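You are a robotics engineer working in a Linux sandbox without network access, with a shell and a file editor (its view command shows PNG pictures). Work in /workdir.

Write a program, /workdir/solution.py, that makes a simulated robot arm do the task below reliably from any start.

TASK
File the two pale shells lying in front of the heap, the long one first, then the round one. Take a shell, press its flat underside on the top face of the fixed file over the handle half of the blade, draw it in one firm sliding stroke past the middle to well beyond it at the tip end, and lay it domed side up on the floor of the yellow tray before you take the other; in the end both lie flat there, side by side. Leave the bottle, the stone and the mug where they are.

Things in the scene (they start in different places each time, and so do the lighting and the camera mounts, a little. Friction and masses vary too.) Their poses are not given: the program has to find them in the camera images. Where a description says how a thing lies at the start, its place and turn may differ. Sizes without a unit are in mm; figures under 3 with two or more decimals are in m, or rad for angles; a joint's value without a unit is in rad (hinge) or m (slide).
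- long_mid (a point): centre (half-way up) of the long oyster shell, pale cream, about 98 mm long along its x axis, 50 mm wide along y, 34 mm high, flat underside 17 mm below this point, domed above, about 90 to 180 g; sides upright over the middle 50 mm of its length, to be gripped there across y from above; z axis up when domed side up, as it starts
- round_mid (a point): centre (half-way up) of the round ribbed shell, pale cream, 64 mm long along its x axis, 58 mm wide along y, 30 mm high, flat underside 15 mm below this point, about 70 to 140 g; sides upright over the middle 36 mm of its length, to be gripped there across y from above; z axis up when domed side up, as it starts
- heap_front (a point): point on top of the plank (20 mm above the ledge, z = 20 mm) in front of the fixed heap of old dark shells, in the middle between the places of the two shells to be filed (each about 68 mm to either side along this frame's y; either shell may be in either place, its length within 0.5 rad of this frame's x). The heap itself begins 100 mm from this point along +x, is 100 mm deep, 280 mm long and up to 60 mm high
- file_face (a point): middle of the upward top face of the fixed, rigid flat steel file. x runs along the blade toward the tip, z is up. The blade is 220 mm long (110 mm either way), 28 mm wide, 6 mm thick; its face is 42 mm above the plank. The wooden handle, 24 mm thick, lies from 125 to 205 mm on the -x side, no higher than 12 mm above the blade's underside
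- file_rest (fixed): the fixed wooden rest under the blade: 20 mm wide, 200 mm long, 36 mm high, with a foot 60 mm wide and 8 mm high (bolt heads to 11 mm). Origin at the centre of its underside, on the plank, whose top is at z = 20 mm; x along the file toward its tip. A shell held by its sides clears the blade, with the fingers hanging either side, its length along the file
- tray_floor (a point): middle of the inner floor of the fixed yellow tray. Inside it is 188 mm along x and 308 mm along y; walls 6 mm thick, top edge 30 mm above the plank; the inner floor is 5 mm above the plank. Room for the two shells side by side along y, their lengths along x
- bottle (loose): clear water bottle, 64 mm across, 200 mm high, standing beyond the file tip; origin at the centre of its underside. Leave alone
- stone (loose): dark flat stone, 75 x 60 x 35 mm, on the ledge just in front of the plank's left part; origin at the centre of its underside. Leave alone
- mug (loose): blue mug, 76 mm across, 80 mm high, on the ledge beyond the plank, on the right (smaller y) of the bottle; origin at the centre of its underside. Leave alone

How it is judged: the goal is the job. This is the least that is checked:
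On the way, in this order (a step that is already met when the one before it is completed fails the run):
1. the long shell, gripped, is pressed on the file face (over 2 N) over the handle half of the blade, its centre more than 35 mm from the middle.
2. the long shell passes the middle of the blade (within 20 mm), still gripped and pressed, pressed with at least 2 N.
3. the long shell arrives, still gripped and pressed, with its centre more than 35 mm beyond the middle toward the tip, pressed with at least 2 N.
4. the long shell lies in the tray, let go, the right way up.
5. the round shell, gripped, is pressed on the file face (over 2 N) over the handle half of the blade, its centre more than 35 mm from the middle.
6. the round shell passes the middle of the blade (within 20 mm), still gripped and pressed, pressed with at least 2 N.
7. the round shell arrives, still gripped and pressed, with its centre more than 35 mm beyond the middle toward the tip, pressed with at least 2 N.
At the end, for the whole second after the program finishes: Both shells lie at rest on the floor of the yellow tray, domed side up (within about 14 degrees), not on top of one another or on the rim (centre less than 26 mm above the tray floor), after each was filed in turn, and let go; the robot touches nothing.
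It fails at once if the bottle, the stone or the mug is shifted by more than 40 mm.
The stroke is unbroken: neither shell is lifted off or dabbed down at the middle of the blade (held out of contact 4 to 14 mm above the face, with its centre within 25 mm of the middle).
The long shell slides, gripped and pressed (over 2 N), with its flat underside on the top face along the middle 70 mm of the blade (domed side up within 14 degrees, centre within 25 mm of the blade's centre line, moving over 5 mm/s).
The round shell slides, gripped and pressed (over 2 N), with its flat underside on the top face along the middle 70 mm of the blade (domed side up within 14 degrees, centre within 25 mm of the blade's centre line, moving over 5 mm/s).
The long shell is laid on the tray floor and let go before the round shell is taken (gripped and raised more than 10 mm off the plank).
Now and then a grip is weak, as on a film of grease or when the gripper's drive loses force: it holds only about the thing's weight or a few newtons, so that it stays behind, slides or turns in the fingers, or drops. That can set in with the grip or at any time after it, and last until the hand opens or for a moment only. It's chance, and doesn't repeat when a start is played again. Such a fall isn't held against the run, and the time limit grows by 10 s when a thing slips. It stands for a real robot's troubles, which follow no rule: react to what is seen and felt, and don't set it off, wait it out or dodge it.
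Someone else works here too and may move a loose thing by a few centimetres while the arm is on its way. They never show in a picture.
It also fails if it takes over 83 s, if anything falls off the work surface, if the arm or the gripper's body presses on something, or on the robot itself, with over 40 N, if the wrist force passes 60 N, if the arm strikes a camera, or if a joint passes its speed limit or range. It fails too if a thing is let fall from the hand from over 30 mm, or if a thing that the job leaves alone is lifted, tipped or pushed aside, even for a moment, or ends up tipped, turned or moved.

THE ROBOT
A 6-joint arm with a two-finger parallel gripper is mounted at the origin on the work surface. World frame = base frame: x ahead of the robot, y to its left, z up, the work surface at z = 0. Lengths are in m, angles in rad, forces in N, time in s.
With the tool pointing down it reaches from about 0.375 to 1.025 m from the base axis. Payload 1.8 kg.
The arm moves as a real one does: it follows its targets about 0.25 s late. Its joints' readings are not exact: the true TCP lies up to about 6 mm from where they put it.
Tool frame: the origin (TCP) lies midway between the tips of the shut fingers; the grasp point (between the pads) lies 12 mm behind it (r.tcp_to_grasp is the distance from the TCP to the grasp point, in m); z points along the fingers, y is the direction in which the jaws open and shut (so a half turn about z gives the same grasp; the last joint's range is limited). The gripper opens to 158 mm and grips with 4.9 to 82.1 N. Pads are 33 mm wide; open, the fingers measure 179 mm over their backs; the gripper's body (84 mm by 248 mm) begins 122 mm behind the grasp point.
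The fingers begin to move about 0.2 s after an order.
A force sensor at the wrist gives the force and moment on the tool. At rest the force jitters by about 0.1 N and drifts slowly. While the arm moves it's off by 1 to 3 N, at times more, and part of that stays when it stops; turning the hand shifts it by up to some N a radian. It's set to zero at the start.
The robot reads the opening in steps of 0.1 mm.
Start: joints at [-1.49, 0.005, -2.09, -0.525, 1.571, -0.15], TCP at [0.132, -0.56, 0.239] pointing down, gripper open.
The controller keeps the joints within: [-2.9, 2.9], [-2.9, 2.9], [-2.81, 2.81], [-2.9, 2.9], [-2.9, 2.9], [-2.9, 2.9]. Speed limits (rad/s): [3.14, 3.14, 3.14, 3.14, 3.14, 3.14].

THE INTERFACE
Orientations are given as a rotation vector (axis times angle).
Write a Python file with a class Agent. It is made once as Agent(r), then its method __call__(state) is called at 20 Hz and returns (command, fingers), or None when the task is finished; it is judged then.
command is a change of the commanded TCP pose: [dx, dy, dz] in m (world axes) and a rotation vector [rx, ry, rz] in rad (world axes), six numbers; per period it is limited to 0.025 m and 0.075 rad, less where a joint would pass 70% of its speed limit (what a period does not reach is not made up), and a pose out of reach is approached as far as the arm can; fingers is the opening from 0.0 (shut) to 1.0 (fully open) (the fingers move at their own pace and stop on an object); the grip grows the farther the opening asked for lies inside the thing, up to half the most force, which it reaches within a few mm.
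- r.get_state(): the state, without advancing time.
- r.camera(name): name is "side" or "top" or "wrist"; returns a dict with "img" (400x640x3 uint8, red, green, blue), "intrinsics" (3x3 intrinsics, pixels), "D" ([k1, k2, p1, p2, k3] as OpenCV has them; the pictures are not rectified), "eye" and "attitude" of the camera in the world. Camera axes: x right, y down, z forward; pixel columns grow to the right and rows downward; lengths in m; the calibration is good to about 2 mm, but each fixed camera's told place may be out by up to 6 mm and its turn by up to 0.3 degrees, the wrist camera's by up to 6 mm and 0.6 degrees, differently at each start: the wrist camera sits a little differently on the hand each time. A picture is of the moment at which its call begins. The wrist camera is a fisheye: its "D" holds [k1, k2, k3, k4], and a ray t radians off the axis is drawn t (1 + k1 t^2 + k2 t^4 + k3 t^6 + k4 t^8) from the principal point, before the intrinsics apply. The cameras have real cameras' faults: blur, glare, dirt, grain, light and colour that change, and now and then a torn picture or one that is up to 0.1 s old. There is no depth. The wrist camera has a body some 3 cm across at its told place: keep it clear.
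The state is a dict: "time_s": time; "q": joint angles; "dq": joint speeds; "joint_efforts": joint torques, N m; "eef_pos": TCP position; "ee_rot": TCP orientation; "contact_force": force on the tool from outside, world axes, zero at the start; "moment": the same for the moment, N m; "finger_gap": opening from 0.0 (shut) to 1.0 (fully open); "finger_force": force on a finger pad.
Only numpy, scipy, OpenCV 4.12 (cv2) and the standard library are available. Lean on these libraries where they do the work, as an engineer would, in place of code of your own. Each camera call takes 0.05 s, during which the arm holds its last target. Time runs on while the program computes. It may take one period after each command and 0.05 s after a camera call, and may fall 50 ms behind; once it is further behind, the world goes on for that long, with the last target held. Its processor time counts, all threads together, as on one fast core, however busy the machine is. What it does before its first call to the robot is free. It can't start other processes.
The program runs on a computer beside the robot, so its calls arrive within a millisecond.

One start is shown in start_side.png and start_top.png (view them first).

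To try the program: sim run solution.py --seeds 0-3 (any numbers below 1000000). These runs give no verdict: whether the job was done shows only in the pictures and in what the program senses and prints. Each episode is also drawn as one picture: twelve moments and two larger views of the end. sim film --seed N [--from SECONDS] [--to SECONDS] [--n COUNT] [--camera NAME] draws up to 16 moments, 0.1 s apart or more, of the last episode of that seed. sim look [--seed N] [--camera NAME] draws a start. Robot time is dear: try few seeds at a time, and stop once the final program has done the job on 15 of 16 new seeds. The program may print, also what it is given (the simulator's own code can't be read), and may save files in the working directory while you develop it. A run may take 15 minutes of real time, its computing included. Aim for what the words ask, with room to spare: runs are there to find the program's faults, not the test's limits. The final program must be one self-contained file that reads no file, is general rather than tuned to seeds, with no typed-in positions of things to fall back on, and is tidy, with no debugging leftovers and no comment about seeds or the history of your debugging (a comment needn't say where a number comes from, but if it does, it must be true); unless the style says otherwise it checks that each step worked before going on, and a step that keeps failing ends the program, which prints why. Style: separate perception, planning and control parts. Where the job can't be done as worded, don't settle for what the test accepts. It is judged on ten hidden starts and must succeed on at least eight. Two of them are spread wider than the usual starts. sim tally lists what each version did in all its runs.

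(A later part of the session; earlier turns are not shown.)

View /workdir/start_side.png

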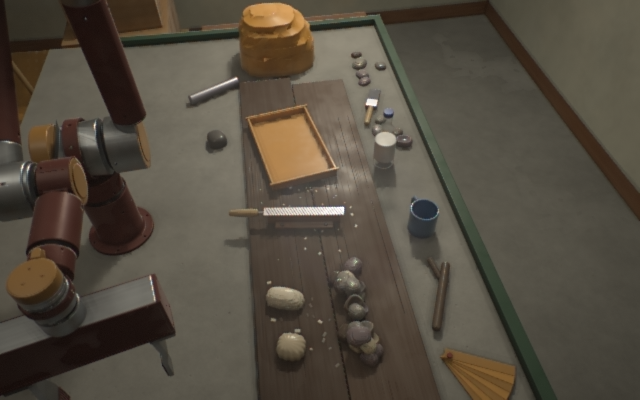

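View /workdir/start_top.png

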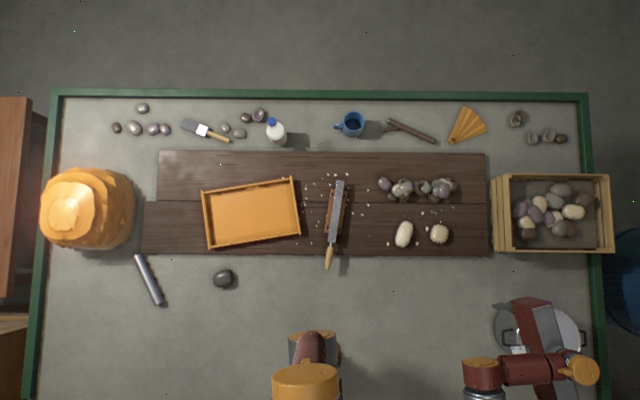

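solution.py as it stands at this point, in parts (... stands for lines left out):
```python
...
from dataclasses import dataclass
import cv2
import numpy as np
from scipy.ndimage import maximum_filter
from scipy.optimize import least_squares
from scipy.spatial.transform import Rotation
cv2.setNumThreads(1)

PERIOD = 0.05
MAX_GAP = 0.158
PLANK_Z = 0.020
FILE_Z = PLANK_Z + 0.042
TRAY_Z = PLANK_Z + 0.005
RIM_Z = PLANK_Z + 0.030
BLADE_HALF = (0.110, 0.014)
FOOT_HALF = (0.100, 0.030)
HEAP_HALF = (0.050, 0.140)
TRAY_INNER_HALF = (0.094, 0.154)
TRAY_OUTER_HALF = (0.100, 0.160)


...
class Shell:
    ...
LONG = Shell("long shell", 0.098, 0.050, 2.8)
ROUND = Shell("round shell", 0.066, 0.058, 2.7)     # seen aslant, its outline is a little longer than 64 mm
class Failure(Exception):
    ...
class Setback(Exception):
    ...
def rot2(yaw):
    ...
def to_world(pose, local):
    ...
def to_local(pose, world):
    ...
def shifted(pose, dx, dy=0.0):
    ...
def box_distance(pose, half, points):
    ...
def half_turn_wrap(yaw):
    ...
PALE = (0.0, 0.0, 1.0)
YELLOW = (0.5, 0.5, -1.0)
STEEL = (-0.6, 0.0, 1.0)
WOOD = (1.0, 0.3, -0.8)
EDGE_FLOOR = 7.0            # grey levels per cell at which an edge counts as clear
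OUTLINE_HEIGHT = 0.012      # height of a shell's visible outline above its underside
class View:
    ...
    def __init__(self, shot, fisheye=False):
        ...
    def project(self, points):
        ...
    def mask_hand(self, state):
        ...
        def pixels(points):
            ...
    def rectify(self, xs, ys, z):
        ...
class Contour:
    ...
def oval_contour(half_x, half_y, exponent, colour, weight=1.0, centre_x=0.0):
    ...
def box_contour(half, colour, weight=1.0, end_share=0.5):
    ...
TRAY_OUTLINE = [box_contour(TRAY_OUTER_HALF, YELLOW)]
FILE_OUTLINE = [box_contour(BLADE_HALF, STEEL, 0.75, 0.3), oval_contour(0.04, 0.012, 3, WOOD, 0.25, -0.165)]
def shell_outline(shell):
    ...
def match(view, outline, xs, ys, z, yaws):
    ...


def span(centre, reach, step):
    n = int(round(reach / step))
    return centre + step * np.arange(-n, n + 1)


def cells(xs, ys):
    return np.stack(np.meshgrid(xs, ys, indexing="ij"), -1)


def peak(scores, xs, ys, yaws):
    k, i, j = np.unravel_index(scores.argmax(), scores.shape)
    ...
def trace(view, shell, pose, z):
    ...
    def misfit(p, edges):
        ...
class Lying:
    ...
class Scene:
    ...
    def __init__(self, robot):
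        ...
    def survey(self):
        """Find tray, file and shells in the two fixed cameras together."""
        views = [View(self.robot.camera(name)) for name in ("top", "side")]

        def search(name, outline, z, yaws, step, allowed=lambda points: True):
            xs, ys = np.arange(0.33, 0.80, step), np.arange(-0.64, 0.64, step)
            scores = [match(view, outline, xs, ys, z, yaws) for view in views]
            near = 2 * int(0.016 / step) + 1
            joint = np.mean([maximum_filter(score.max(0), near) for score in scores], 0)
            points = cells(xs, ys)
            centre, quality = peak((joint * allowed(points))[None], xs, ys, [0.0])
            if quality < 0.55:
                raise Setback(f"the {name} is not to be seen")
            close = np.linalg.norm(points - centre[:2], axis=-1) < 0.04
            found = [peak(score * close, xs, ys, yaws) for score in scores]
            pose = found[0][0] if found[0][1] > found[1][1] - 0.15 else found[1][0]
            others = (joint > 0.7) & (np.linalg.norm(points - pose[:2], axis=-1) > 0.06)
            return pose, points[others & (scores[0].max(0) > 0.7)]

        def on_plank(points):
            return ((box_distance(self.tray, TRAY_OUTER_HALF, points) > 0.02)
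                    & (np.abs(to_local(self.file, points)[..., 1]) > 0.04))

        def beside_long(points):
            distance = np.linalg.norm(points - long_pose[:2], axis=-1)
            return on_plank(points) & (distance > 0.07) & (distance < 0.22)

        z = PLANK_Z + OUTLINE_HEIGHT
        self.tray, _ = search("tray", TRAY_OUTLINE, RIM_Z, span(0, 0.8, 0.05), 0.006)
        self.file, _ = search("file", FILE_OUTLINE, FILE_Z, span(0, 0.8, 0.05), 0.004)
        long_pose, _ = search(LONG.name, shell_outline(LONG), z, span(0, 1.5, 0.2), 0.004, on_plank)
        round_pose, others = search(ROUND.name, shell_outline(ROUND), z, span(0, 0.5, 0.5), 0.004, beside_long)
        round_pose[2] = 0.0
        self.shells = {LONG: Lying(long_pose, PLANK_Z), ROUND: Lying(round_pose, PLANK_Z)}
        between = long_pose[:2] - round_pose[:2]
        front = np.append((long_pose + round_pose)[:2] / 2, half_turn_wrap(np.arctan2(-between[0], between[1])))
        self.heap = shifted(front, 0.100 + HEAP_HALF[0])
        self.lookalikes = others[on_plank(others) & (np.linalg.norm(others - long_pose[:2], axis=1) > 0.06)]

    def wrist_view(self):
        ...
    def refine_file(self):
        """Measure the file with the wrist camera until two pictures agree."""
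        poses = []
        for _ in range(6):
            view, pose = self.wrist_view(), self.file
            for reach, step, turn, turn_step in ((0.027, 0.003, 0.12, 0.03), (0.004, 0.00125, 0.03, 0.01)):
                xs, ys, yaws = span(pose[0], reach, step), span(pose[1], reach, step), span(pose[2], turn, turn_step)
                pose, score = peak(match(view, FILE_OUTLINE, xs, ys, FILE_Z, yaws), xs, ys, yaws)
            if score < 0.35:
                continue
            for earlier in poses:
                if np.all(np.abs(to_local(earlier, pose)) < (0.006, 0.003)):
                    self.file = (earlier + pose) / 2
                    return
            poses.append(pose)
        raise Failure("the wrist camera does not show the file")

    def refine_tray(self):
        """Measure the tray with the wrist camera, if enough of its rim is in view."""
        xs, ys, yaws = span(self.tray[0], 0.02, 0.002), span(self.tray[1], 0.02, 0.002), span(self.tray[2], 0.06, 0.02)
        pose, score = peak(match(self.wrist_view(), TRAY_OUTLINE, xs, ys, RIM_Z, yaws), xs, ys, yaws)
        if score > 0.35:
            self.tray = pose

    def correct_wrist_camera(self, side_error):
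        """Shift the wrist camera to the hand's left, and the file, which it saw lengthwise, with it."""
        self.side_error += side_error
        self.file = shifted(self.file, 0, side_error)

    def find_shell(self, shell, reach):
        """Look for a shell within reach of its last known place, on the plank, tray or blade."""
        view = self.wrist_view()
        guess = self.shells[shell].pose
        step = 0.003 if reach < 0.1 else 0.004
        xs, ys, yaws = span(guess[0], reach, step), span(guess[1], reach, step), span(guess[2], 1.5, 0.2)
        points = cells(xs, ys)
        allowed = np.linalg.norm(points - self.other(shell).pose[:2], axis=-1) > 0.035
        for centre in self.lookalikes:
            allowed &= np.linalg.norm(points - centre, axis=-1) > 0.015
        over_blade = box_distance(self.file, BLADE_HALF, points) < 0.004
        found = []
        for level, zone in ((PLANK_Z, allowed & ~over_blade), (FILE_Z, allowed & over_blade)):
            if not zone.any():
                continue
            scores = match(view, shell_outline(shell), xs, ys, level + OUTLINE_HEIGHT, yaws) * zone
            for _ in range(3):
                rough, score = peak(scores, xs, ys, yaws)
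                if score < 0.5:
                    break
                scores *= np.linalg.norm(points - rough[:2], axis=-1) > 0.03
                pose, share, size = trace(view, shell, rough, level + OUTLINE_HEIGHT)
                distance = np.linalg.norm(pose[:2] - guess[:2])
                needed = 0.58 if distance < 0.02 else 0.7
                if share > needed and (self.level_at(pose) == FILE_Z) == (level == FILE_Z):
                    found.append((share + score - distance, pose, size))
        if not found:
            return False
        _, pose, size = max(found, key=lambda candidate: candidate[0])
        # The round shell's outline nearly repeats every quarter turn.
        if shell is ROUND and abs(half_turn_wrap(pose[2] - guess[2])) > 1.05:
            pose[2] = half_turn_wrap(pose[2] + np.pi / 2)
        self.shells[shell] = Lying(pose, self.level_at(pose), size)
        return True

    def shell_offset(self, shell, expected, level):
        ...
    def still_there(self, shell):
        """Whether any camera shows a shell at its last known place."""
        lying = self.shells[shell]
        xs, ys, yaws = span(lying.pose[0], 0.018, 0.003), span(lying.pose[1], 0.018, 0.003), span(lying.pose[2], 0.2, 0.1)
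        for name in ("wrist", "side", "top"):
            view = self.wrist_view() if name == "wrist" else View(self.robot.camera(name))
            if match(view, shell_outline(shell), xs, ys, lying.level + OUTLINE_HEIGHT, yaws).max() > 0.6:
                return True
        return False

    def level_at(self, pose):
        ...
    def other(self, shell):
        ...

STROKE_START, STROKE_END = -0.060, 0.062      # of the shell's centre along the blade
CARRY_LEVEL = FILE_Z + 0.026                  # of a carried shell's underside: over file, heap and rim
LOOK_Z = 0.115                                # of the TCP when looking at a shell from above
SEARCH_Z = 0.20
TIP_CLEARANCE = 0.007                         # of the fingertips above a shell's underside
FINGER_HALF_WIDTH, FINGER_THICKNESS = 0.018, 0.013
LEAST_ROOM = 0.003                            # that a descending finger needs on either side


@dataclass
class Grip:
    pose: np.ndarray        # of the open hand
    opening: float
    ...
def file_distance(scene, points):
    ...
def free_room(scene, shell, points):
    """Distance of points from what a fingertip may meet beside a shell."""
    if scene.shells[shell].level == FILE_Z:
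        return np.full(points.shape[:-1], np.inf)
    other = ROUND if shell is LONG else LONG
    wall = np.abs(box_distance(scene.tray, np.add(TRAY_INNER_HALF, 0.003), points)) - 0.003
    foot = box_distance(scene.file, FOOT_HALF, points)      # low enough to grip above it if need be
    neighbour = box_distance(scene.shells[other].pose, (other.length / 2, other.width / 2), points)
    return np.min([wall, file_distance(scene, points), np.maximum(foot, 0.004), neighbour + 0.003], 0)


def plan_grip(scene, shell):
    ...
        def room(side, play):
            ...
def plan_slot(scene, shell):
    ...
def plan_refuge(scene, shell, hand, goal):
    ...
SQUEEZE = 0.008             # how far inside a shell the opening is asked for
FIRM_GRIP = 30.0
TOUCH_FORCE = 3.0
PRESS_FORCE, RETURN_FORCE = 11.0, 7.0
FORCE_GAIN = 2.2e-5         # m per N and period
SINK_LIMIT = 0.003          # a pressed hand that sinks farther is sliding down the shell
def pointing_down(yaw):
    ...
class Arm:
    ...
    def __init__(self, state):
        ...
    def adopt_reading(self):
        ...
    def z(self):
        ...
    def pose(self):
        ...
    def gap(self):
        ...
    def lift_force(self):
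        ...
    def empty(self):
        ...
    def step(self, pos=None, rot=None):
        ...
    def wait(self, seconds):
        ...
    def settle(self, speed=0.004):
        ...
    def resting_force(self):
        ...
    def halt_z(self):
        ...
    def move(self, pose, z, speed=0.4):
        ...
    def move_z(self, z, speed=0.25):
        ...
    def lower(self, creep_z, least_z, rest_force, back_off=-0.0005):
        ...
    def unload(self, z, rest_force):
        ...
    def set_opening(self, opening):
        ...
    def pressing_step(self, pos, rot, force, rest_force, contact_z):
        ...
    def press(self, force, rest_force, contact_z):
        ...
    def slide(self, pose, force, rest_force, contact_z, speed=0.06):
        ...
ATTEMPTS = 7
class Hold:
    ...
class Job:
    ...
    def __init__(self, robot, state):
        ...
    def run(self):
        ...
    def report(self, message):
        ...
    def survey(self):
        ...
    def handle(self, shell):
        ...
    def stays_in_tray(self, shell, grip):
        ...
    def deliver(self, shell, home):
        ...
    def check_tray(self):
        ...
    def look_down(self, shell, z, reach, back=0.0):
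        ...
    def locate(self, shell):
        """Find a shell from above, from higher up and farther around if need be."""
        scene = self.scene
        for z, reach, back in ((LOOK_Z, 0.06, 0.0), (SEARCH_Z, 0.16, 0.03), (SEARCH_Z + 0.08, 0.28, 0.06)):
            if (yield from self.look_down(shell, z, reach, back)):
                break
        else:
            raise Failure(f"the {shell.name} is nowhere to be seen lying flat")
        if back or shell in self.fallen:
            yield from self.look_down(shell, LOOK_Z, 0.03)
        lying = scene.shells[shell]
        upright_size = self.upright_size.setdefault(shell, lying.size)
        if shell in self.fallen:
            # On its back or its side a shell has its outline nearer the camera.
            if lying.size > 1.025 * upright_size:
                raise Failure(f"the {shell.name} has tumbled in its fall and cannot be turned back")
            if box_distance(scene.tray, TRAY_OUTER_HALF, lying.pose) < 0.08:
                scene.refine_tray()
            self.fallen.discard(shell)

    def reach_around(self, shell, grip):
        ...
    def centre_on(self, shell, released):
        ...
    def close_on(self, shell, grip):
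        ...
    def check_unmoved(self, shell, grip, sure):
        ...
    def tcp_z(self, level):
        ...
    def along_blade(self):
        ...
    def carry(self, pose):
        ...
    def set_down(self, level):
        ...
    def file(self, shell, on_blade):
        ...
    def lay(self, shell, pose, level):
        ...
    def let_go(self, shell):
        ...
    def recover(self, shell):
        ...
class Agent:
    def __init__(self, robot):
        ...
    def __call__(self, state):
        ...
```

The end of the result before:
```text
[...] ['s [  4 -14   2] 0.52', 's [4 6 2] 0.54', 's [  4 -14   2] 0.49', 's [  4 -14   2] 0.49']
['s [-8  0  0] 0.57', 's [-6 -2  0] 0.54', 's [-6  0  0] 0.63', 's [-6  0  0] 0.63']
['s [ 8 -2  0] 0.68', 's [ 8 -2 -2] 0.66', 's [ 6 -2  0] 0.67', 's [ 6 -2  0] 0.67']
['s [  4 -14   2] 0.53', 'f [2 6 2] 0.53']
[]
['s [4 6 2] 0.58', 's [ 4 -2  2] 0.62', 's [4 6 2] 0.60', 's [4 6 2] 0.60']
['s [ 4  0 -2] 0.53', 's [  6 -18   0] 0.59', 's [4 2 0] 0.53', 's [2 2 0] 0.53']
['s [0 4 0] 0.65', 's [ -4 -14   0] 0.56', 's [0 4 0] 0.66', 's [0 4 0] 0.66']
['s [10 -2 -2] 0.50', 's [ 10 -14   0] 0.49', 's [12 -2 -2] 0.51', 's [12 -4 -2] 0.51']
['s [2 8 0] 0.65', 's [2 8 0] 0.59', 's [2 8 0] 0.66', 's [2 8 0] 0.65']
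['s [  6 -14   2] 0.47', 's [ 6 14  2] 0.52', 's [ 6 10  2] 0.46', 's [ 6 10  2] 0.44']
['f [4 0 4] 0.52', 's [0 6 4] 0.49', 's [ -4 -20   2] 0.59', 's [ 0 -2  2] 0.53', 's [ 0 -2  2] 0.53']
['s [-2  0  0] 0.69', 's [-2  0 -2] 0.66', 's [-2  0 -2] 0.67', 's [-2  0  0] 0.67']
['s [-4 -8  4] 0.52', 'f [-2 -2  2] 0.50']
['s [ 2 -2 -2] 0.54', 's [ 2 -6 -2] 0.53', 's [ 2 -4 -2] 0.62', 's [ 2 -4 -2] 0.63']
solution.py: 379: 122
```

```bash
cd /workdir; python3 - <<'E'
s=open('solution.py').read()
def rep(a,b):
    global s
    assert s.count(a)==1,(s.count(a),a); s=s.replace(a,b)
i=s.index("    def refine_tray"); j=s.index("    def correct_wrist_camera"); s=s[:i]+s[j:]
rep('''            if box_distance(scene.tray, TRAY_OUTER_HALF, lying.pose) < 0.08:
                scene.refine_tray()
''','')
rep("RIM_Z = PLANK_Z + 0.030\n","")
rep("TRAY_OUTLINE, RIM_Z,","TRAY_OUTLINE, PLANK_Z + 0.025,")
rep("1.025 * upright_size","1.03 * upright_size")
rep("points)) - 0.003\n","points)) - 0.003 - TRAY_MARGIN\n")
rep("LEAST_ROOM = 0.003 ","TRAY_MARGIN = 0.005                           # for the error of the fixed cameras, which place the tray\nLEAST_ROOM = 0.003 ")
rep("trace(view, shell, rough, level + OUTLINE_HEIGHT)","trace(view, shell, rough, self.level_at(rough) + OUTLINE_HEIGHT)")
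rep('''        xs, ys, yaws = span(lying.pose[0], 0.018, 0.003), span(lying.pose[1], 0.018, 0.003), span(lying.pose[2], 0.2, 0.1)
''','''        xs, ys, yaws = around(lying.pose, 0.018, 0.003, 0.2, 0.1)
''')
rep("xs, ys, yaws = span(pose[0], reach, step), span(pose[1], reach, step), span(pose[2], turn, turn_step)","xs, ys, yaws = around(pose, reach, step, turn, turn_step)")
rep("xs, ys, yaws = span(guess[0], reach, step), span(guess[1], reach, step), span(guess[2], 1.5, 0.2)","xs, ys, yaws = around(guess, reach, step, 1.5, 0.2)")
rep('''def cells(''','''def around(pose, reach, step, turn, turn_step):
    return span(pose[0], reach, step), span(pose[1], reach, step), span(pose[2], turn, turn_step)


def cells(''')
open('solution.py','w').write(s)
E
sed -n '1,/^class Job/p' solution.py
```

```text
"""File two shells on a fixed file and lay them in a tray.

Perception finds things by matching their outlines in rectified pictures, planning turns
their poses into hand poses, control moves and feels, and Job strings the steps together.
A planar pose is an array [x, y, yaw] in the world.
"""
from dataclasses import dataclass

import cv2
import numpy as np
from scipy.ndimage import maximum_filter
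from scipy.optimize import least_squares
from scipy.spatial.transform import Rotation

cv2.setNumThreads(1)

PERIOD = 0.05
MAX_GAP = 0.158
PLANK_Z = 0.020
FILE_Z = PLANK_Z + 0.042
TRAY_Z = PLANK_Z + 0.005
BLADE_HALF = (0.110, 0.014)
FOOT_HALF = (0.100, 0.030)
HEAP_HALF = (0.050, 0.140)
TRAY_INNER_HALF = (0.094, 0.154)
TRAY_OUTER_HALF = (0.100, 0.160)


@dataclass(frozen=True)
class Shell:
    name: str
    length: float
    width: float
    squareness: float       # exponent of the superellipse that matches its outline


LONG = Shell("long shell", 0.098, 0.050, 2.8)
ROUND = Shell("round shell", 0.066, 0.058, 2.7)     # seen aslant, its outline is a little longer than 64 mm


class Failure(Exception):
    """The job cannot go on."""


class Setback(Exception):
    """A step did not work; the shell has to be taken anew."""


def rot2(yaw):
    c, s = np.cos(yaw), np.sin(yaw)
    return np.array([[c, -s], [s, c]])


def to_world(pose, local):
    return np.asarray(local) @ rot2(pose[2]).T + pose[:2]


def to_local(pose, world):
    return (np.asarray(world)[..., :2] - pose[:2]) @ rot2(pose[2])


def shifted(pose, dx, dy=0.0):
    return np.append(to_world(pose, (dx, dy)), pose[2])


def box_distance(pose, half, points):
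    """Signed distance of points from a rectangle, negative inside."""
    d = np.abs(to_local(pose, points)) - half
    return np.linalg.norm(np.maximum(d, 0), axis=-1) + np.minimum(d.max(-1), 0)


def half_turn_wrap(yaw):
    return (yaw + np.pi / 2) % np.pi - np.pi / 2


# ------------------------------------------------------------------------------- perception

# Weights on red, green and blue under which a thing is brighter than its surroundings.
PALE = (0.0, 0.0, 1.0)
YELLOW = (0.5, 0.5, -1.0)
STEEL = (-0.6, 0.0, 1.0)
WOOD = (1.0, 0.3, -0.8)
EDGE_FLOOR = 7.0            # grey levels per cell at which an edge counts as clear
OUTLINE_HEIGHT = 0.012      # height of a shell's visible outline above its underside


class View:
    """One picture with its camera model."""

    def __init__(self, shot, fisheye=False):
        self.image = shot["img"]
        self.K = np.asarray(shot["intrinsics"], float)
        self.D = np.asarray(shot["D"], float)
        self.eye = np.array(shot["eye"], float)
        self.R = Rotation.from_rotvec(shot["attitude"]).as_matrix()
        self.fisheye = fisheye
        self.clear = np.full(self.image.shape[:2], 255, np.uint8)

    def project(self, points):
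        p = (np.asarray(points) - self.eye) @ self.R
        rho = np.hypot(p[..., 0], p[..., 1]) + 1e-12
        if self.fisheye:
            t, radial = np.arctan2(rho, p[..., 2]), self.D[::-1]
        else:
            t, radial = rho / np.maximum(p[..., 2], 1e-3), self.D[[4, 1, 0]]
        scale = t * np.polyval([*radial, 1.0], t * t) / rho
        return p[..., :2] * scale[..., None] * np.diag(self.K)[:2] + self.K[:2, 2]

    def mask_hand(self, state):
        """Mark the pixels that the fingers and the gripper's body cover."""
        tool = Rotation.from_rotvec(state["ee_rot"])
        half = state["finger_gap"] * MAX_GAP / 2

        def pixels(points):
            return self.project(tool.apply(points) + state["eef_pos"]).astype(np.int32)

        for side in (-1, 1):
            finger = [(x, side * (half + y), z) for z, ys in ((0.002, (-0.003, 0.014)), (-0.11, (0.0, 0.03)))
                      for y in ys for x in (-0.021, 0.021)]
            cv2.fillConvexPoly(self.clear, cv2.convexHull(pixels(finger)), 0)
        edge = pixels([(-0.075, y, 0.0) for y in np.linspace(-0.7, 0.7, 29)])
        rows, cols = self.clear.shape
        edge = edge[np.argsort(edge[:, 0])]
        cv2.fillPoly(self.clear, [np.vstack([edge, [(cols, rows), (0, rows)]]).astype(np.int32)], 0)

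    def rectify(self, xs, ys, z):
        """The picture as seen on the level plane z (rows along x), and where it is valid."""
        plane = np.stack([*np.meshgrid(xs, ys, indexing="ij"), np.full((len(xs), len(ys)), z)], -1)
        where = self.project(plane).astype(np.float32)
        image = cv2.remap(self.image, where, None, cv2.INTER_LINEAR, borderMode=cv2.BORDER_REPLICATE)
        return image.astype(np.float32), cv2.remap(self.clear, where, None, cv2.INTER_NEAREST) > 0


@dataclass
class Contour:
    """Points of an outline, their inward normals (scaled by weight) and the colour inside."""
    points: np.ndarray
    normals: np.ndarray
    colour: tuple


def oval_contour(half_x, half_y, exponent, colour, weight=1.0, centre_x=0.0):
    angle = np.linspace(0, 2 * np.pi, 240, endpoint=False)
    rays = np.c_[np.cos(angle) * half_x, np.sin(angle) * half_y]
    points = rays / np.linalg.norm(rays / (half_x, half_y), exponent, axis=1)[:, None]
    tangents = np.roll(points, -1, 0) - np.roll(points, 1, 0)
    normals = tangents[:, ::-1] * (-1, 1) * weight / np.linalg.norm(tangents, axis=1).sum()
    return Contour(points + (centre_x, 0.0), normals, colour)


def box_contour(half, colour, weight=1.0, end_share=0.5):
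    """A rectangle whose two ends along x carry end_share of the weight."""
    t = np.linspace(-0.95, 0.95, 100)
    points, normals = [], []
    for side in (-1.0, 1.0):
        points += [np.c_[np.full_like(t, side), t], np.c_[t, np.full_like(t, side)]]
        normals += [np.tile((-side * end_share, 0), (len(t), 1)), np.tile((0, -side * (1 - end_share)), (len(t), 1))]
    return Contour(np.vstack(points) * half, np.vstack(normals) * weight / (2 * len(t)), colour)


TRAY_OUTLINE = [box_contour(TRAY_OUTER_HALF, YELLOW)]
FILE_OUTLINE = [box_contour(BLADE_HALF, STEEL, 0.75, 0.3), oval_contour(0.04, 0.012, 3, WOOD, 0.25, -0.165)]


def shell_outline(shell):
    return [oval_contour(shell.length / 2, shell.width / 2, shell.squareness, PALE)]


def match(view, outline, xs, ys, z, yaws):
    """Scores [yaw, x, y], at most 1: how much of the outline lies on edges that face its way."""
    step = xs[1] - xs[0]
    pad = int(max(np.linalg.norm(c.points, axis=1).max() for c in outline) / step) + 2
    image, valid = view.rectify(xs[0] + step * np.arange(-pad, len(xs) + pad),
                                ys[0] + step * np.arange(-pad, len(ys) + pad), z)
    scores = np.zeros((len(yaws), len(xs), len(ys)), np.float32)
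    for contour in outline:
        grey = cv2.GaussianBlur(image @ np.float32(contour.colour), (0, 0), 1.0)
        slope = np.stack(np.gradient(grey), -1)
        slope *= (valid / np.sqrt((slope ** 2).sum(-1) + EDGE_FLOOR ** 2))[..., None]
        for score, yaw in zip(scores, yaws):
            kernel = np.zeros((2 * pad + 1, 2 * pad + 1, 2), np.float32)
            cells = np.rint(contour.points @ rot2(yaw).T / step).astype(int) + pad
            np.add.at(kernel, tuple(cells.T), contour.normals @ rot2(yaw).T)
            score += cv2.matchTemplate(slope, kernel, cv2.TM_CCORR)
    return scores


def span(centre, reach, step):
    n = int(round(reach / step))
    return centre + step * np.arange(-n, n + 1)


def around(pose, reach, step, turn, turn_step):
    return span(pose[0], reach, step), span(pose[1], reach, step), span(pose[2], turn, turn_step)


def cells(xs, ys):
    return np.stack(np.meshgrid(xs, ys, indexing="ij"), -1)


def peak(scores, xs, ys, yaws):
    k, i, j = np.unravel_index(scores.argmax(), scores.shape)
    return np.array([xs[i], ys[j], yaws[k]]), float(scores[k, i, j])


def trace(view, shell, pose, z):
    """Fit a shell's outline to the edges near pose.

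    Gives the pose, the share of the visible outline that fits, and its size relative to the model.
    """
    contour = shell_outline(shell)[0]
    inward = contour.normals / np.linalg.norm(contour.normals, axis=1)[:, None]
    probes = contour.points[::2, None] + span(0, 0.007, 0.0005)[:, None] * inward[::2, None]
    grey = np.log(cv2.GaussianBlur(view.image.astype(np.float32) @ np.float32(PALE), (0, 0), 0.8) + 60)
    half = np.array([shell.length, shell.width]) / 2

    def misfit(p, edges):
        local = to_local(p, edges)
        size = np.linalg.norm(local / half, shell.squareness, axis=1)
        return np.append(np.linalg.norm(local, axis=1) * (1 - p[3] / size), (p[3] - 1) * 0.05)

    for starts in ((0.0,) if shell is LONG else np.arange(4) * np.pi / 4, (0.0,)):
        points = to_world(pose, probes)
        where = view.project(np.dstack([points, np.full(points.shape[:2], z)])).astype(np.float32)
        rise = np.gradient(cv2.remap(grey, where, None, cv2.INTER_LINEAR), axis=1)
        visible = cv2.remap(view.clear, where, None, cv2.INTER_NEAREST)[:, 6:-6].all(1)
        found = visible & (rise.max(1) > 0.008)
        if found.sum() < 30:
            return pose, 0.0, 1.0
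        edges = points[found, rise[found].argmax(1)]
        best = min((least_squares(misfit, [*pose[:2], pose[2] + turn, 1.0], args=(edges,), loss="cauchy",
                                  f_scale=0.0015, x_scale=[0.001, 0.001, 0.03, 0.03], max_nfev=15)
                    for turn in starts), key=lambda result: result.cost)
        pose = np.append(best.x[:2], half_turn_wrap(best.x[2]))
    fitting = (np.abs(best.fun[:-1]) < 0.0025).sum()
    return pose, fitting / max(visible.sum(), 0.5 * len(probes)), best.x[3]


@dataclass
class Lying:
    """Where a shell lies, and the height of the surface under it."""
    pose: np.ndarray
    level: float
    size: float = 1.0       # of its outline as last seen, relative to the model


class Scene:
    """What is known of the things, kept up to date from the cameras."""

    def __init__(self, robot):
        self.robot = robot
        self.side_error = 0.0       # of the wrist camera's told place, to the hand's left
        self.file = self.tray = self.heap = None
        self.shells = {}
        self.lookalikes = np.empty((0, 2))

    def survey(self):
        """Find tray, file and shells in the two fixed cameras together."""
        views = [View(self.robot.camera(name)) for name in ("top", "side")]

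        def search(name, outline, z, yaws, step, allowed=lambda points: True):
            xs, ys = np.arange(0.33, 0.80, step), np.arange(-0.64, 0.64, step)
            scores = [match(view, outline, xs, ys, z, yaws) for view in views]
            near = 2 * int(0.016 / step) + 1
            joint = np.mean([maximum_filter(score.max(0), near) for score in scores], 0)
            points = cells(xs, ys)
            centre, quality = peak((joint * allowed(points))[None], xs, ys, [0.0])
            if quality < 0.55:
                raise Setback(f"the {name} is not to be seen")
            close = np.linalg.norm(points - centre[:2], axis=-1) < 0.04
            found = [peak(score * close, xs, ys, yaws) for score in scores]
            pose = found[0][0] if found[0][1] > found[1][1] - 0.15 else found[1][0]
            others = (joint > 0.7) & (np.linalg.norm(points - pose[:2], axis=-1) > 0.06)
            return pose, points[others & (scores[0].max(0) > 0.7)]

        def on_plank(points):
            return ((box_distance(self.tray, TRAY_OUTER_HALF, points) > 0.02)
                    & (np.abs(to_local(self.file, points)[..., 1]) > 0.04))

        def beside_long(points):
            distance = np.linalg.norm(points - long_pose[:2], axis=-1)
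            return on_plank(points) & (distance > 0.07) & (distance < 0.22)

        z = PLANK_Z + OUTLINE_HEIGHT
        self.tray, _ = search("tray", TRAY_OUTLINE, PLANK_Z + 0.025, span(0, 0.8, 0.05), 0.006)
        self.file, _ = search("file", FILE_OUTLINE, FILE_Z, span(0, 0.8, 0.05), 0.004)
        long_pose, _ = search(LONG.name, shell_outline(LONG), z, span(0, 1.5, 0.2), 0.004, on_plank)
        round_pose, others = search(ROUND.name, shell_outline(ROUND), z, span(0, 0.5, 0.5), 0.004, beside_long)
        round_pose[2] = 0.0
        self.shells = {LONG: Lying(long_pose, PLANK_Z), ROUND: Lying(round_pose, PLANK_Z)}
        between = long_pose[:2] - round_pose[:2]
        front = np.append((long_pose + round_pose)[:2] / 2, half_turn_wrap(np.arctan2(-between[0], between[1])))
        self.heap = shifted(front, 0.100 + HEAP_HALF[0])
        self.lookalikes = others[on_plank(others) & (np.linalg.norm(others - long_pose[:2], axis=1) > 0.06)]

    def wrist_view(self):
        state = self.robot.get_state()
        view = View(self.robot.camera("wrist"), fisheye=True)
        view.mask_hand(state)
        view.eye += Rotation.from_rotvec(state["ee_rot"]).apply([0, -self.side_error, 0])
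        return view

    def refine_file(self):
        """Measure the file with the wrist camera until two pictures agree."""
        poses = []
        for _ in range(6):
            view, pose = self.wrist_view(), self.file
            for reach, step, turn, turn_step in ((0.027, 0.003, 0.12, 0.03), (0.004, 0.00125, 0.03, 0.01)):
                xs, ys, yaws = around(pose, reach, step, turn, turn_step)
                pose, score = peak(match(view, FILE_OUTLINE, xs, ys, FILE_Z, yaws), xs, ys, yaws)
            if score < 0.35:
                continue
            for earlier in poses:
                if np.all(np.abs(to_local(earlier, pose)) < (0.006, 0.003)):
                    self.file = (earlier + pose) / 2
                    return
            poses.append(pose)
        raise Failure("the wrist camera does not show the file")

    def correct_wrist_camera(self, side_error):
        """Shift the wrist camera to the hand's left, and the file, which it saw lengthwise, with it."""
        self.side_error += side_error
        self.file = shifted(self.file, 0, side_error)

    def find_shell(self, shell, reach):
        """Look for a shell within reach of its last known place, on the plank, tray or blade."""
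        view = self.wrist_view()
        guess = self.shells[shell].pose
        step = 0.003 if reach < 0.1 else 0.004
        xs, ys, yaws = around(guess, reach, step, 1.5, 0.2)
        points = cells(xs, ys)
        allowed = np.linalg.norm(points - self.other(shell).pose[:2], axis=-1) > 0.035
        for centre in self.lookalikes:
            allowed &= np.linalg.norm(points - centre, axis=-1) > 0.015
        over_blade = box_distance(self.file, BLADE_HALF, points) < 0.004
        found = []
        for level, zone in ((PLANK_Z, allowed & ~over_blade), (FILE_Z, allowed & over_blade)):
            if not zone.any():
                continue
            scores = match(view, shell_outline(shell), xs, ys, level + OUTLINE_HEIGHT, yaws) * zone
            for _ in range(3):
                rough, score = peak(scores, xs, ys, yaws)
                if score < 0.5:
                    break
                scores *= np.linalg.norm(points - rough[:2], axis=-1) > 0.03
                pose, share, size = trace(view, shell, rough, self.level_at(rough) + OUTLINE_HEIGHT)
                distance = np.linalg.norm(pose[:2] - guess[:2])
                needed = 0.58 if distance < 0.02 else 0.7
                if share > needed and (self.level_at(pose) == FILE_Z) == (level == FILE_Z):
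                    found.append((share + score - distance, pose, size))
        if not found:
            return False
        _, pose, size = max(found, key=lambda candidate: candidate[0])
        # The round shell's outline nearly repeats every quarter turn.
        if shell is ROUND and abs(half_turn_wrap(pose[2] - guess[2])) > 1.05:
            pose[2] = half_turn_wrap(pose[2] + np.pi / 2)
        self.shells[shell] = Lying(pose, self.level_at(pose), size)
        return True

    def shell_offset(self, shell, expected, level):
        """Offset [x, y] of a shell from its expected pose, in that pose's frame, or None if unseen."""
        view = self.wrist_view()
        best, best_share = None, 0.58
        for dx in (0.0, -0.009, 0.009, -0.018, 0.018, -0.027, 0.027):
            pose, share, _ = trace(view, shell, shifted(expected, dx), level + OUTLINE_HEIGHT)
            if share > best_share:
                best, best_share = to_local(expected, pose), share
            if best_share > 0.8:
                break
        return best

    def still_there(self, shell):
        """Whether any camera shows a shell at its last known place."""
        lying = self.shells[shell]
        xs, ys, yaws = around(lying.pose, 0.018, 0.003, 0.2, 0.1)
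        for name in ("wrist", "side", "top"):
            view = self.wrist_view() if name == "wrist" else View(self.robot.camera(name))
            if match(view, shell_outline(shell), xs, ys, lying.level + OUTLINE_HEIGHT, yaws).max() > 0.6:
                return True
        return False

    def level_at(self, pose):
        """Height of the surface that a shell with its centre at pose rests on."""
        if box_distance(self.file, BLADE_HALF, pose) < 0.004:
            return FILE_Z
        return TRAY_Z if box_distance(self.tray, TRAY_INNER_HALF, pose) < 0 else PLANK_Z

    def other(self, shell):
        return self.shells[ROUND if shell is LONG else LONG]


# --------------------------------------------------------------------------------- planning

STROKE_START, STROKE_END = -0.060, 0.062      # of the shell's centre along the blade
CARRY_LEVEL = FILE_Z + 0.026                  # of a carried shell's underside: over file, heap and rim
LOOK_Z = 0.115                                # of the TCP when looking at a shell from above
SEARCH_Z = 0.20
TIP_CLEARANCE = 0.007                         # of the fingertips above a shell's underside
FINGER_HALF_WIDTH, FINGER_THICKNESS = 0.018, 0.013
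TRAY_MARGIN = 0.005                           # for the error of the fixed cameras, which place the tray
LEAST_ROOM = 0.003                            # that a descending finger needs on either side


@dataclass
class Grip:
    pose: np.ndarray        # of the open hand
    opening: float
    width: float            # of the shell between the pads
    room: float             # least distance of a finger from the shell or an obstacle
    endwise: bool


def file_distance(scene, points):
    """Distance of points from the blade and its handle."""
    return box_distance(shifted(scene.file, -0.0475), (0.1575, BLADE_HALF[1]), points)


def free_room(scene, shell, points):
    """Distance of points from what a fingertip may meet beside a shell."""
    if scene.shells[shell].level == FILE_Z:
        return np.full(points.shape[:-1], np.inf)
    other = ROUND if shell is LONG else LONG
    wall = np.abs(box_distance(scene.tray, np.add(TRAY_INNER_HALF, 0.003), points)) - 0.003 - TRAY_MARGIN
    foot = box_distance(scene.file, FOOT_HALF, points)      # low enough to grip above it if need be
    neighbour = box_distance(scene.shells[other].pose, (other.length / 2, other.width / 2), points)
    return np.min([wall, file_distance(scene, points), np.maximum(foot, 0.004), neighbour + 0.003], 0)


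def plan_grip(scene, shell):
    """A grip across the shell's sides or, where the fingers do not fit there, across its ends."""
    centre = scene.shells[shell].pose
    patch = cells(span(0, FINGER_HALF_WIDTH, 0.006), np.linspace(0, FINGER_THICKNESS, 4)).reshape(-1, 2)
    grips = []
    for endwise, width in ((False, shell.width), (True, shell.length)):
        frame = np.append(centre[:2], half_turn_wrap(centre[2] + endwise * np.pi / 2))

        def room(side, play):
            finger = to_world(frame, (patch + (0, width / 2 + play)) * (1, side))
            return min(play, free_room(scene, shell, finger).min())

        (left_room, left), (right_room, right) = (
            max((room(side, play), play) for play in np.arange(0.002, 0.0161, 0.001)) for side in (1, -1))
        grips.append(Grip(shifted(frame, 0, (left - right) / 2), width + left + right, width,
                          min(left_room, right_room), endwise))
    return grips[0] if grips[0].room >= LEAST_ROOM else max(grips, key=lambda grip: grip.room)


def plan_slot(scene, shell):
    """A place in the tray: the long shell far from the file, the round one beside it."""
    away = np.sign(to_local(scene.file, scene.tray)[1])
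    slots = [shifted(scene.tray, -0.012, away * y) for y in (0.060, -0.070, 0.070)]
    other = scene.other(shell)
    if other.level != TRAY_Z:
        return slots[0]
    return max(slots, key=lambda slot: np.linalg.norm(slot[:2] - other.pose[:2]))


def plan_refuge(scene, shell, hand, goal):
    """The place nearest the hand, on the way from a shell's last place to goal, where it can be put."""
    way = np.linspace(scene.shells[shell].pose, goal, 30)
    free = ((box_distance(scene.tray, TRAY_OUTER_HALF, way) > 0.07)
            & (file_distance(scene, way) > 0.08)
            & (box_distance(scene.heap, HEAP_HALF, way) > 0.08)
            & (np.linalg.norm(way[:, :2] - scene.other(shell).pose[:2], axis=1) > 0.11))
    way[1:-1, 2] = hand[2]
    free[[0, -1]] = True
    return min(way[free], key=lambda pose: np.linalg.norm(pose[:2] - hand[:2]))


# ---------------------------------------------------------------------------------- control

SQUEEZE = 0.008             # how far inside a shell the opening is asked for
FIRM_GRIP = 30.0
TOUCH_FORCE = 3.0
PRESS_FORCE, RETURN_FORCE = 11.0, 7.0
FORCE_GAIN = 2.2e-5         # m per N and period
SINK_LIMIT = 0.003          # a pressed hand that sinks farther is sliding down the shell


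def pointing_down(yaw):
    return Rotation.from_euler("xz", [np.pi, yaw])


class Arm:
    """Motions as generators that yield one command per period and are sent the next state."""

    def __init__(self, state):
        self.state = state
        self.opening = MAX_GAP
        self.holding = False        # whether an empty hand is a setback
        self.firm_gap = None        # gap of the grip that is to stay firm
        self.adopt_reading()

    def adopt_reading(self):
        """Take the resting arm's reading as its target, so that steady offsets drop out."""
        self.pos = np.array(self.state["eef_pos"])
        self.rot = Rotation.from_rotvec(self.state["ee_rot"])

    @property
    def z(self):
        return self.state["eef_pos"][2]

    @property
    def pose(self):
        x_axis = Rotation.from_rotvec(self.state["ee_rot"]).apply([1, 0, 0])
        return np.append(self.state["eef_pos"][:2], np.arctan2(x_axis[1], x_axis[0]))

    @property
    def gap(self):
        return self.state["finger_gap"] * MAX_GAP

    @property
    def lift_force(self):
        return self.state["contact_force"][2]

    @property
    def empty(self):
        return self.gap < self.opening + 0.0015 and self.state["finger_force"] < 1.0

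    def step(self, pos=None, rot=None):
        pos, rot = self.pos if pos is None else pos, self.rot if rot is None else rot
        command = np.append(pos - self.pos, (rot * self.rot.inv()).as_rotvec())
        self.pos, self.rot = np.array(pos), rot
        self.state = yield command, self.opening / MAX_GAP
        if self.holding and self.empty:
            self.holding, self.firm_gap = False, None
            raise Setback("it slipped out of the fingers")
        if self.firm_gap and (self.state["finger_force"] < FIRM_GRIP or self.gap < self.firm_gap - 0.002):
            self.firm_gap = None
            raise Setback("the grip has weakened")

    def wait(self, seconds):
        for _ in range(round(seconds / PERIOD)):
            yield from self.step()

    def settle(self, speed=0.004):
        """Wait until the hand has caught up with its target."""
        yield from self.wait(0.15)
        for _ in range(30):
            before = self.state
            yield from self.step()
            travel = np.linalg.norm(self.state["eef_pos"] - before["eef_pos"])
            turning = np.abs(self.state["dq"]).max()
            if travel < speed * (self.state["time_s"] - before["time_s"]) and turning < 8 * speed:
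                return

    def resting_force(self):
        readings = []
        for _ in range(3):
            yield from self.step()
            readings.append(self.lift_force)
        return float(np.mean(readings))

    def halt_z(self):
        """Stop rising or sinking where the hand is."""
        yield from self.step(np.append(self.pos[:2], np.clip(self.z, self.pos[2] - 0.024, self.pos[2] + 0.024)))

    def move(self, pose, z, speed=0.4):
        """Move in a smooth line, bent outward where it would come too near the base."""
        start, start_rot, goal = self.pos, self.rot, np.append(pose[:2], z)
        turn = (pointing_down(pose[2]) * start_rot.inv()).as_rotvec()
        distance = np.linalg.norm(goal - start)
        duration = max(1.5 * distance / speed, 1.5 * np.linalg.norm(turn) / 1.2, np.sqrt(6 * distance / 1.2))
        least_radius = min(np.hypot(*start[:2]), np.hypot(*goal[:2]), 0.45)
        for t in np.linspace(0, 1, int(duration / PERIOD) + 3)[1:]:
            t = t * t * (3 - 2 * t)
            pos = start + t * (goal - start)
            pos[:2] *= max(1.0, least_radius / np.hypot(*pos[:2]))
            yield from self.step(pos, Rotation.from_rotvec(t * turn) * start_rot)

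    def move_z(self, z, speed=0.25):
        x_axis = self.rot.apply([1, 0, 0])
        yield from self.move([*self.pos[:2], np.arctan2(x_axis[1], x_axis[0])], z, speed)

    def lower(self, creep_z, least_z, rest_force, back_off=-0.0005):
        """Go down, slowly below creep_z, until something is felt, and stop back_off above it.

        Gives the height of the contact, or None if least_z was reached without one.
        """
        speed, top_speed = 0.0, 0.035 if self.holding else 0.02
        while self.pos[2] > least_z:
            fast = self.pos[2] > creep_z
            if self.lift_force - rest_force > TOUCH_FORCE + fast:
                contact_z = self.z
                yield from self.step(np.append(self.pos[:2], contact_z + back_off))
                return contact_z
            speed = min(speed + 0.015, top_speed if fast else 0.012)
            yield from self.step(self.pos - (0, 0, speed * PERIOD))
        return None

    def unload(self, z, rest_force):
        """Rise to z, and on until nothing is pressed: fingers that move on a floor jam."""
        yield from self.step(np.append(self.pos[:2], z))
        for count in range(24):
            pressing = self.lift_force - rest_force > 2.0
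            if not pressing and self.z > z - 0.002:
                return
            yield from self.step(self.pos + (0, 0, 0.0003 * (pressing and count > 5)))

    def set_opening(self, opening):
        """Move the fingers and wait until they stand still."""
        self.holding, self.firm_gap, self.opening = False, None, min(opening, MAX_GAP)
        yield from self.wait(0.35)
        for _ in range(25):
            before = self.gap
            yield from self.step()
            if abs(self.gap - before) < 0.0003:
                return

    def pressing_step(self, pos, rot, force, rest_force, contact_z):
        """One period of motion along a surface under force control; gives the force felt."""
        error = np.clip(force - (self.lift_force - rest_force), -12, 12)
        yield from self.step(np.append(pos[:2], self.pos[2] - FORCE_GAIN * error), rot)
        if self.z < contact_z - SINK_LIMIT:
            raise Setback("it gave way in the fingers when pressed")
        return self.lift_force - rest_force

    def press(self, force, rest_force, contact_z):
        for _ in range(50):
            felt = yield from self.pressing_step(self.pos, self.rot, force, rest_force, contact_z)
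            if felt > 0.75 * force:
                return
        raise Setback("it could not be pressed on the file")

    def slide(self, pose, force, rest_force, contact_z, speed=0.06):
        """Slide to pose while pressing; gives the least force felt on the way."""
        start, start_rot = self.pos[:2], self.rot
        turn = (pointing_down(pose[2]) * start_rot.inv()).as_rotvec()
        steps = int(max(np.linalg.norm(pose[:2] - start) / speed, np.linalg.norm(turn) / 0.6) / PERIOD) + 6
        ramp = np.cumsum(np.minimum(np.minimum(np.arange(steps), np.arange(steps)[::-1]) + 1, 6))
        felt = []
        for t in [*(ramp / ramp[-1])] + [1.0] * 8:
            felt.append((yield from self.pressing_step(
                start + t * (pose[:2] - start), Rotation.from_rotvec(t * turn) * start_rot,
                force, rest_force, contact_z)))
        return min(felt)


# -------------------------------------------------------------------------------------- job

ATTEMPTS = 7


@dataclass
class Hold:
    """How a shell sits in the hand."""
    grip: Grip
    gap: float
    tip_height: float       # of the TCP above its underside
    rest_force: float       # upward force reading when it presses on nothing
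    ahead: float = 0.0      # of its centre, along the tool's x
    turn: float = 0.0       # of its length from the planned one
    goal: np.ndarray = None     # where it is being carried; None while it rests on something


class Job:
```

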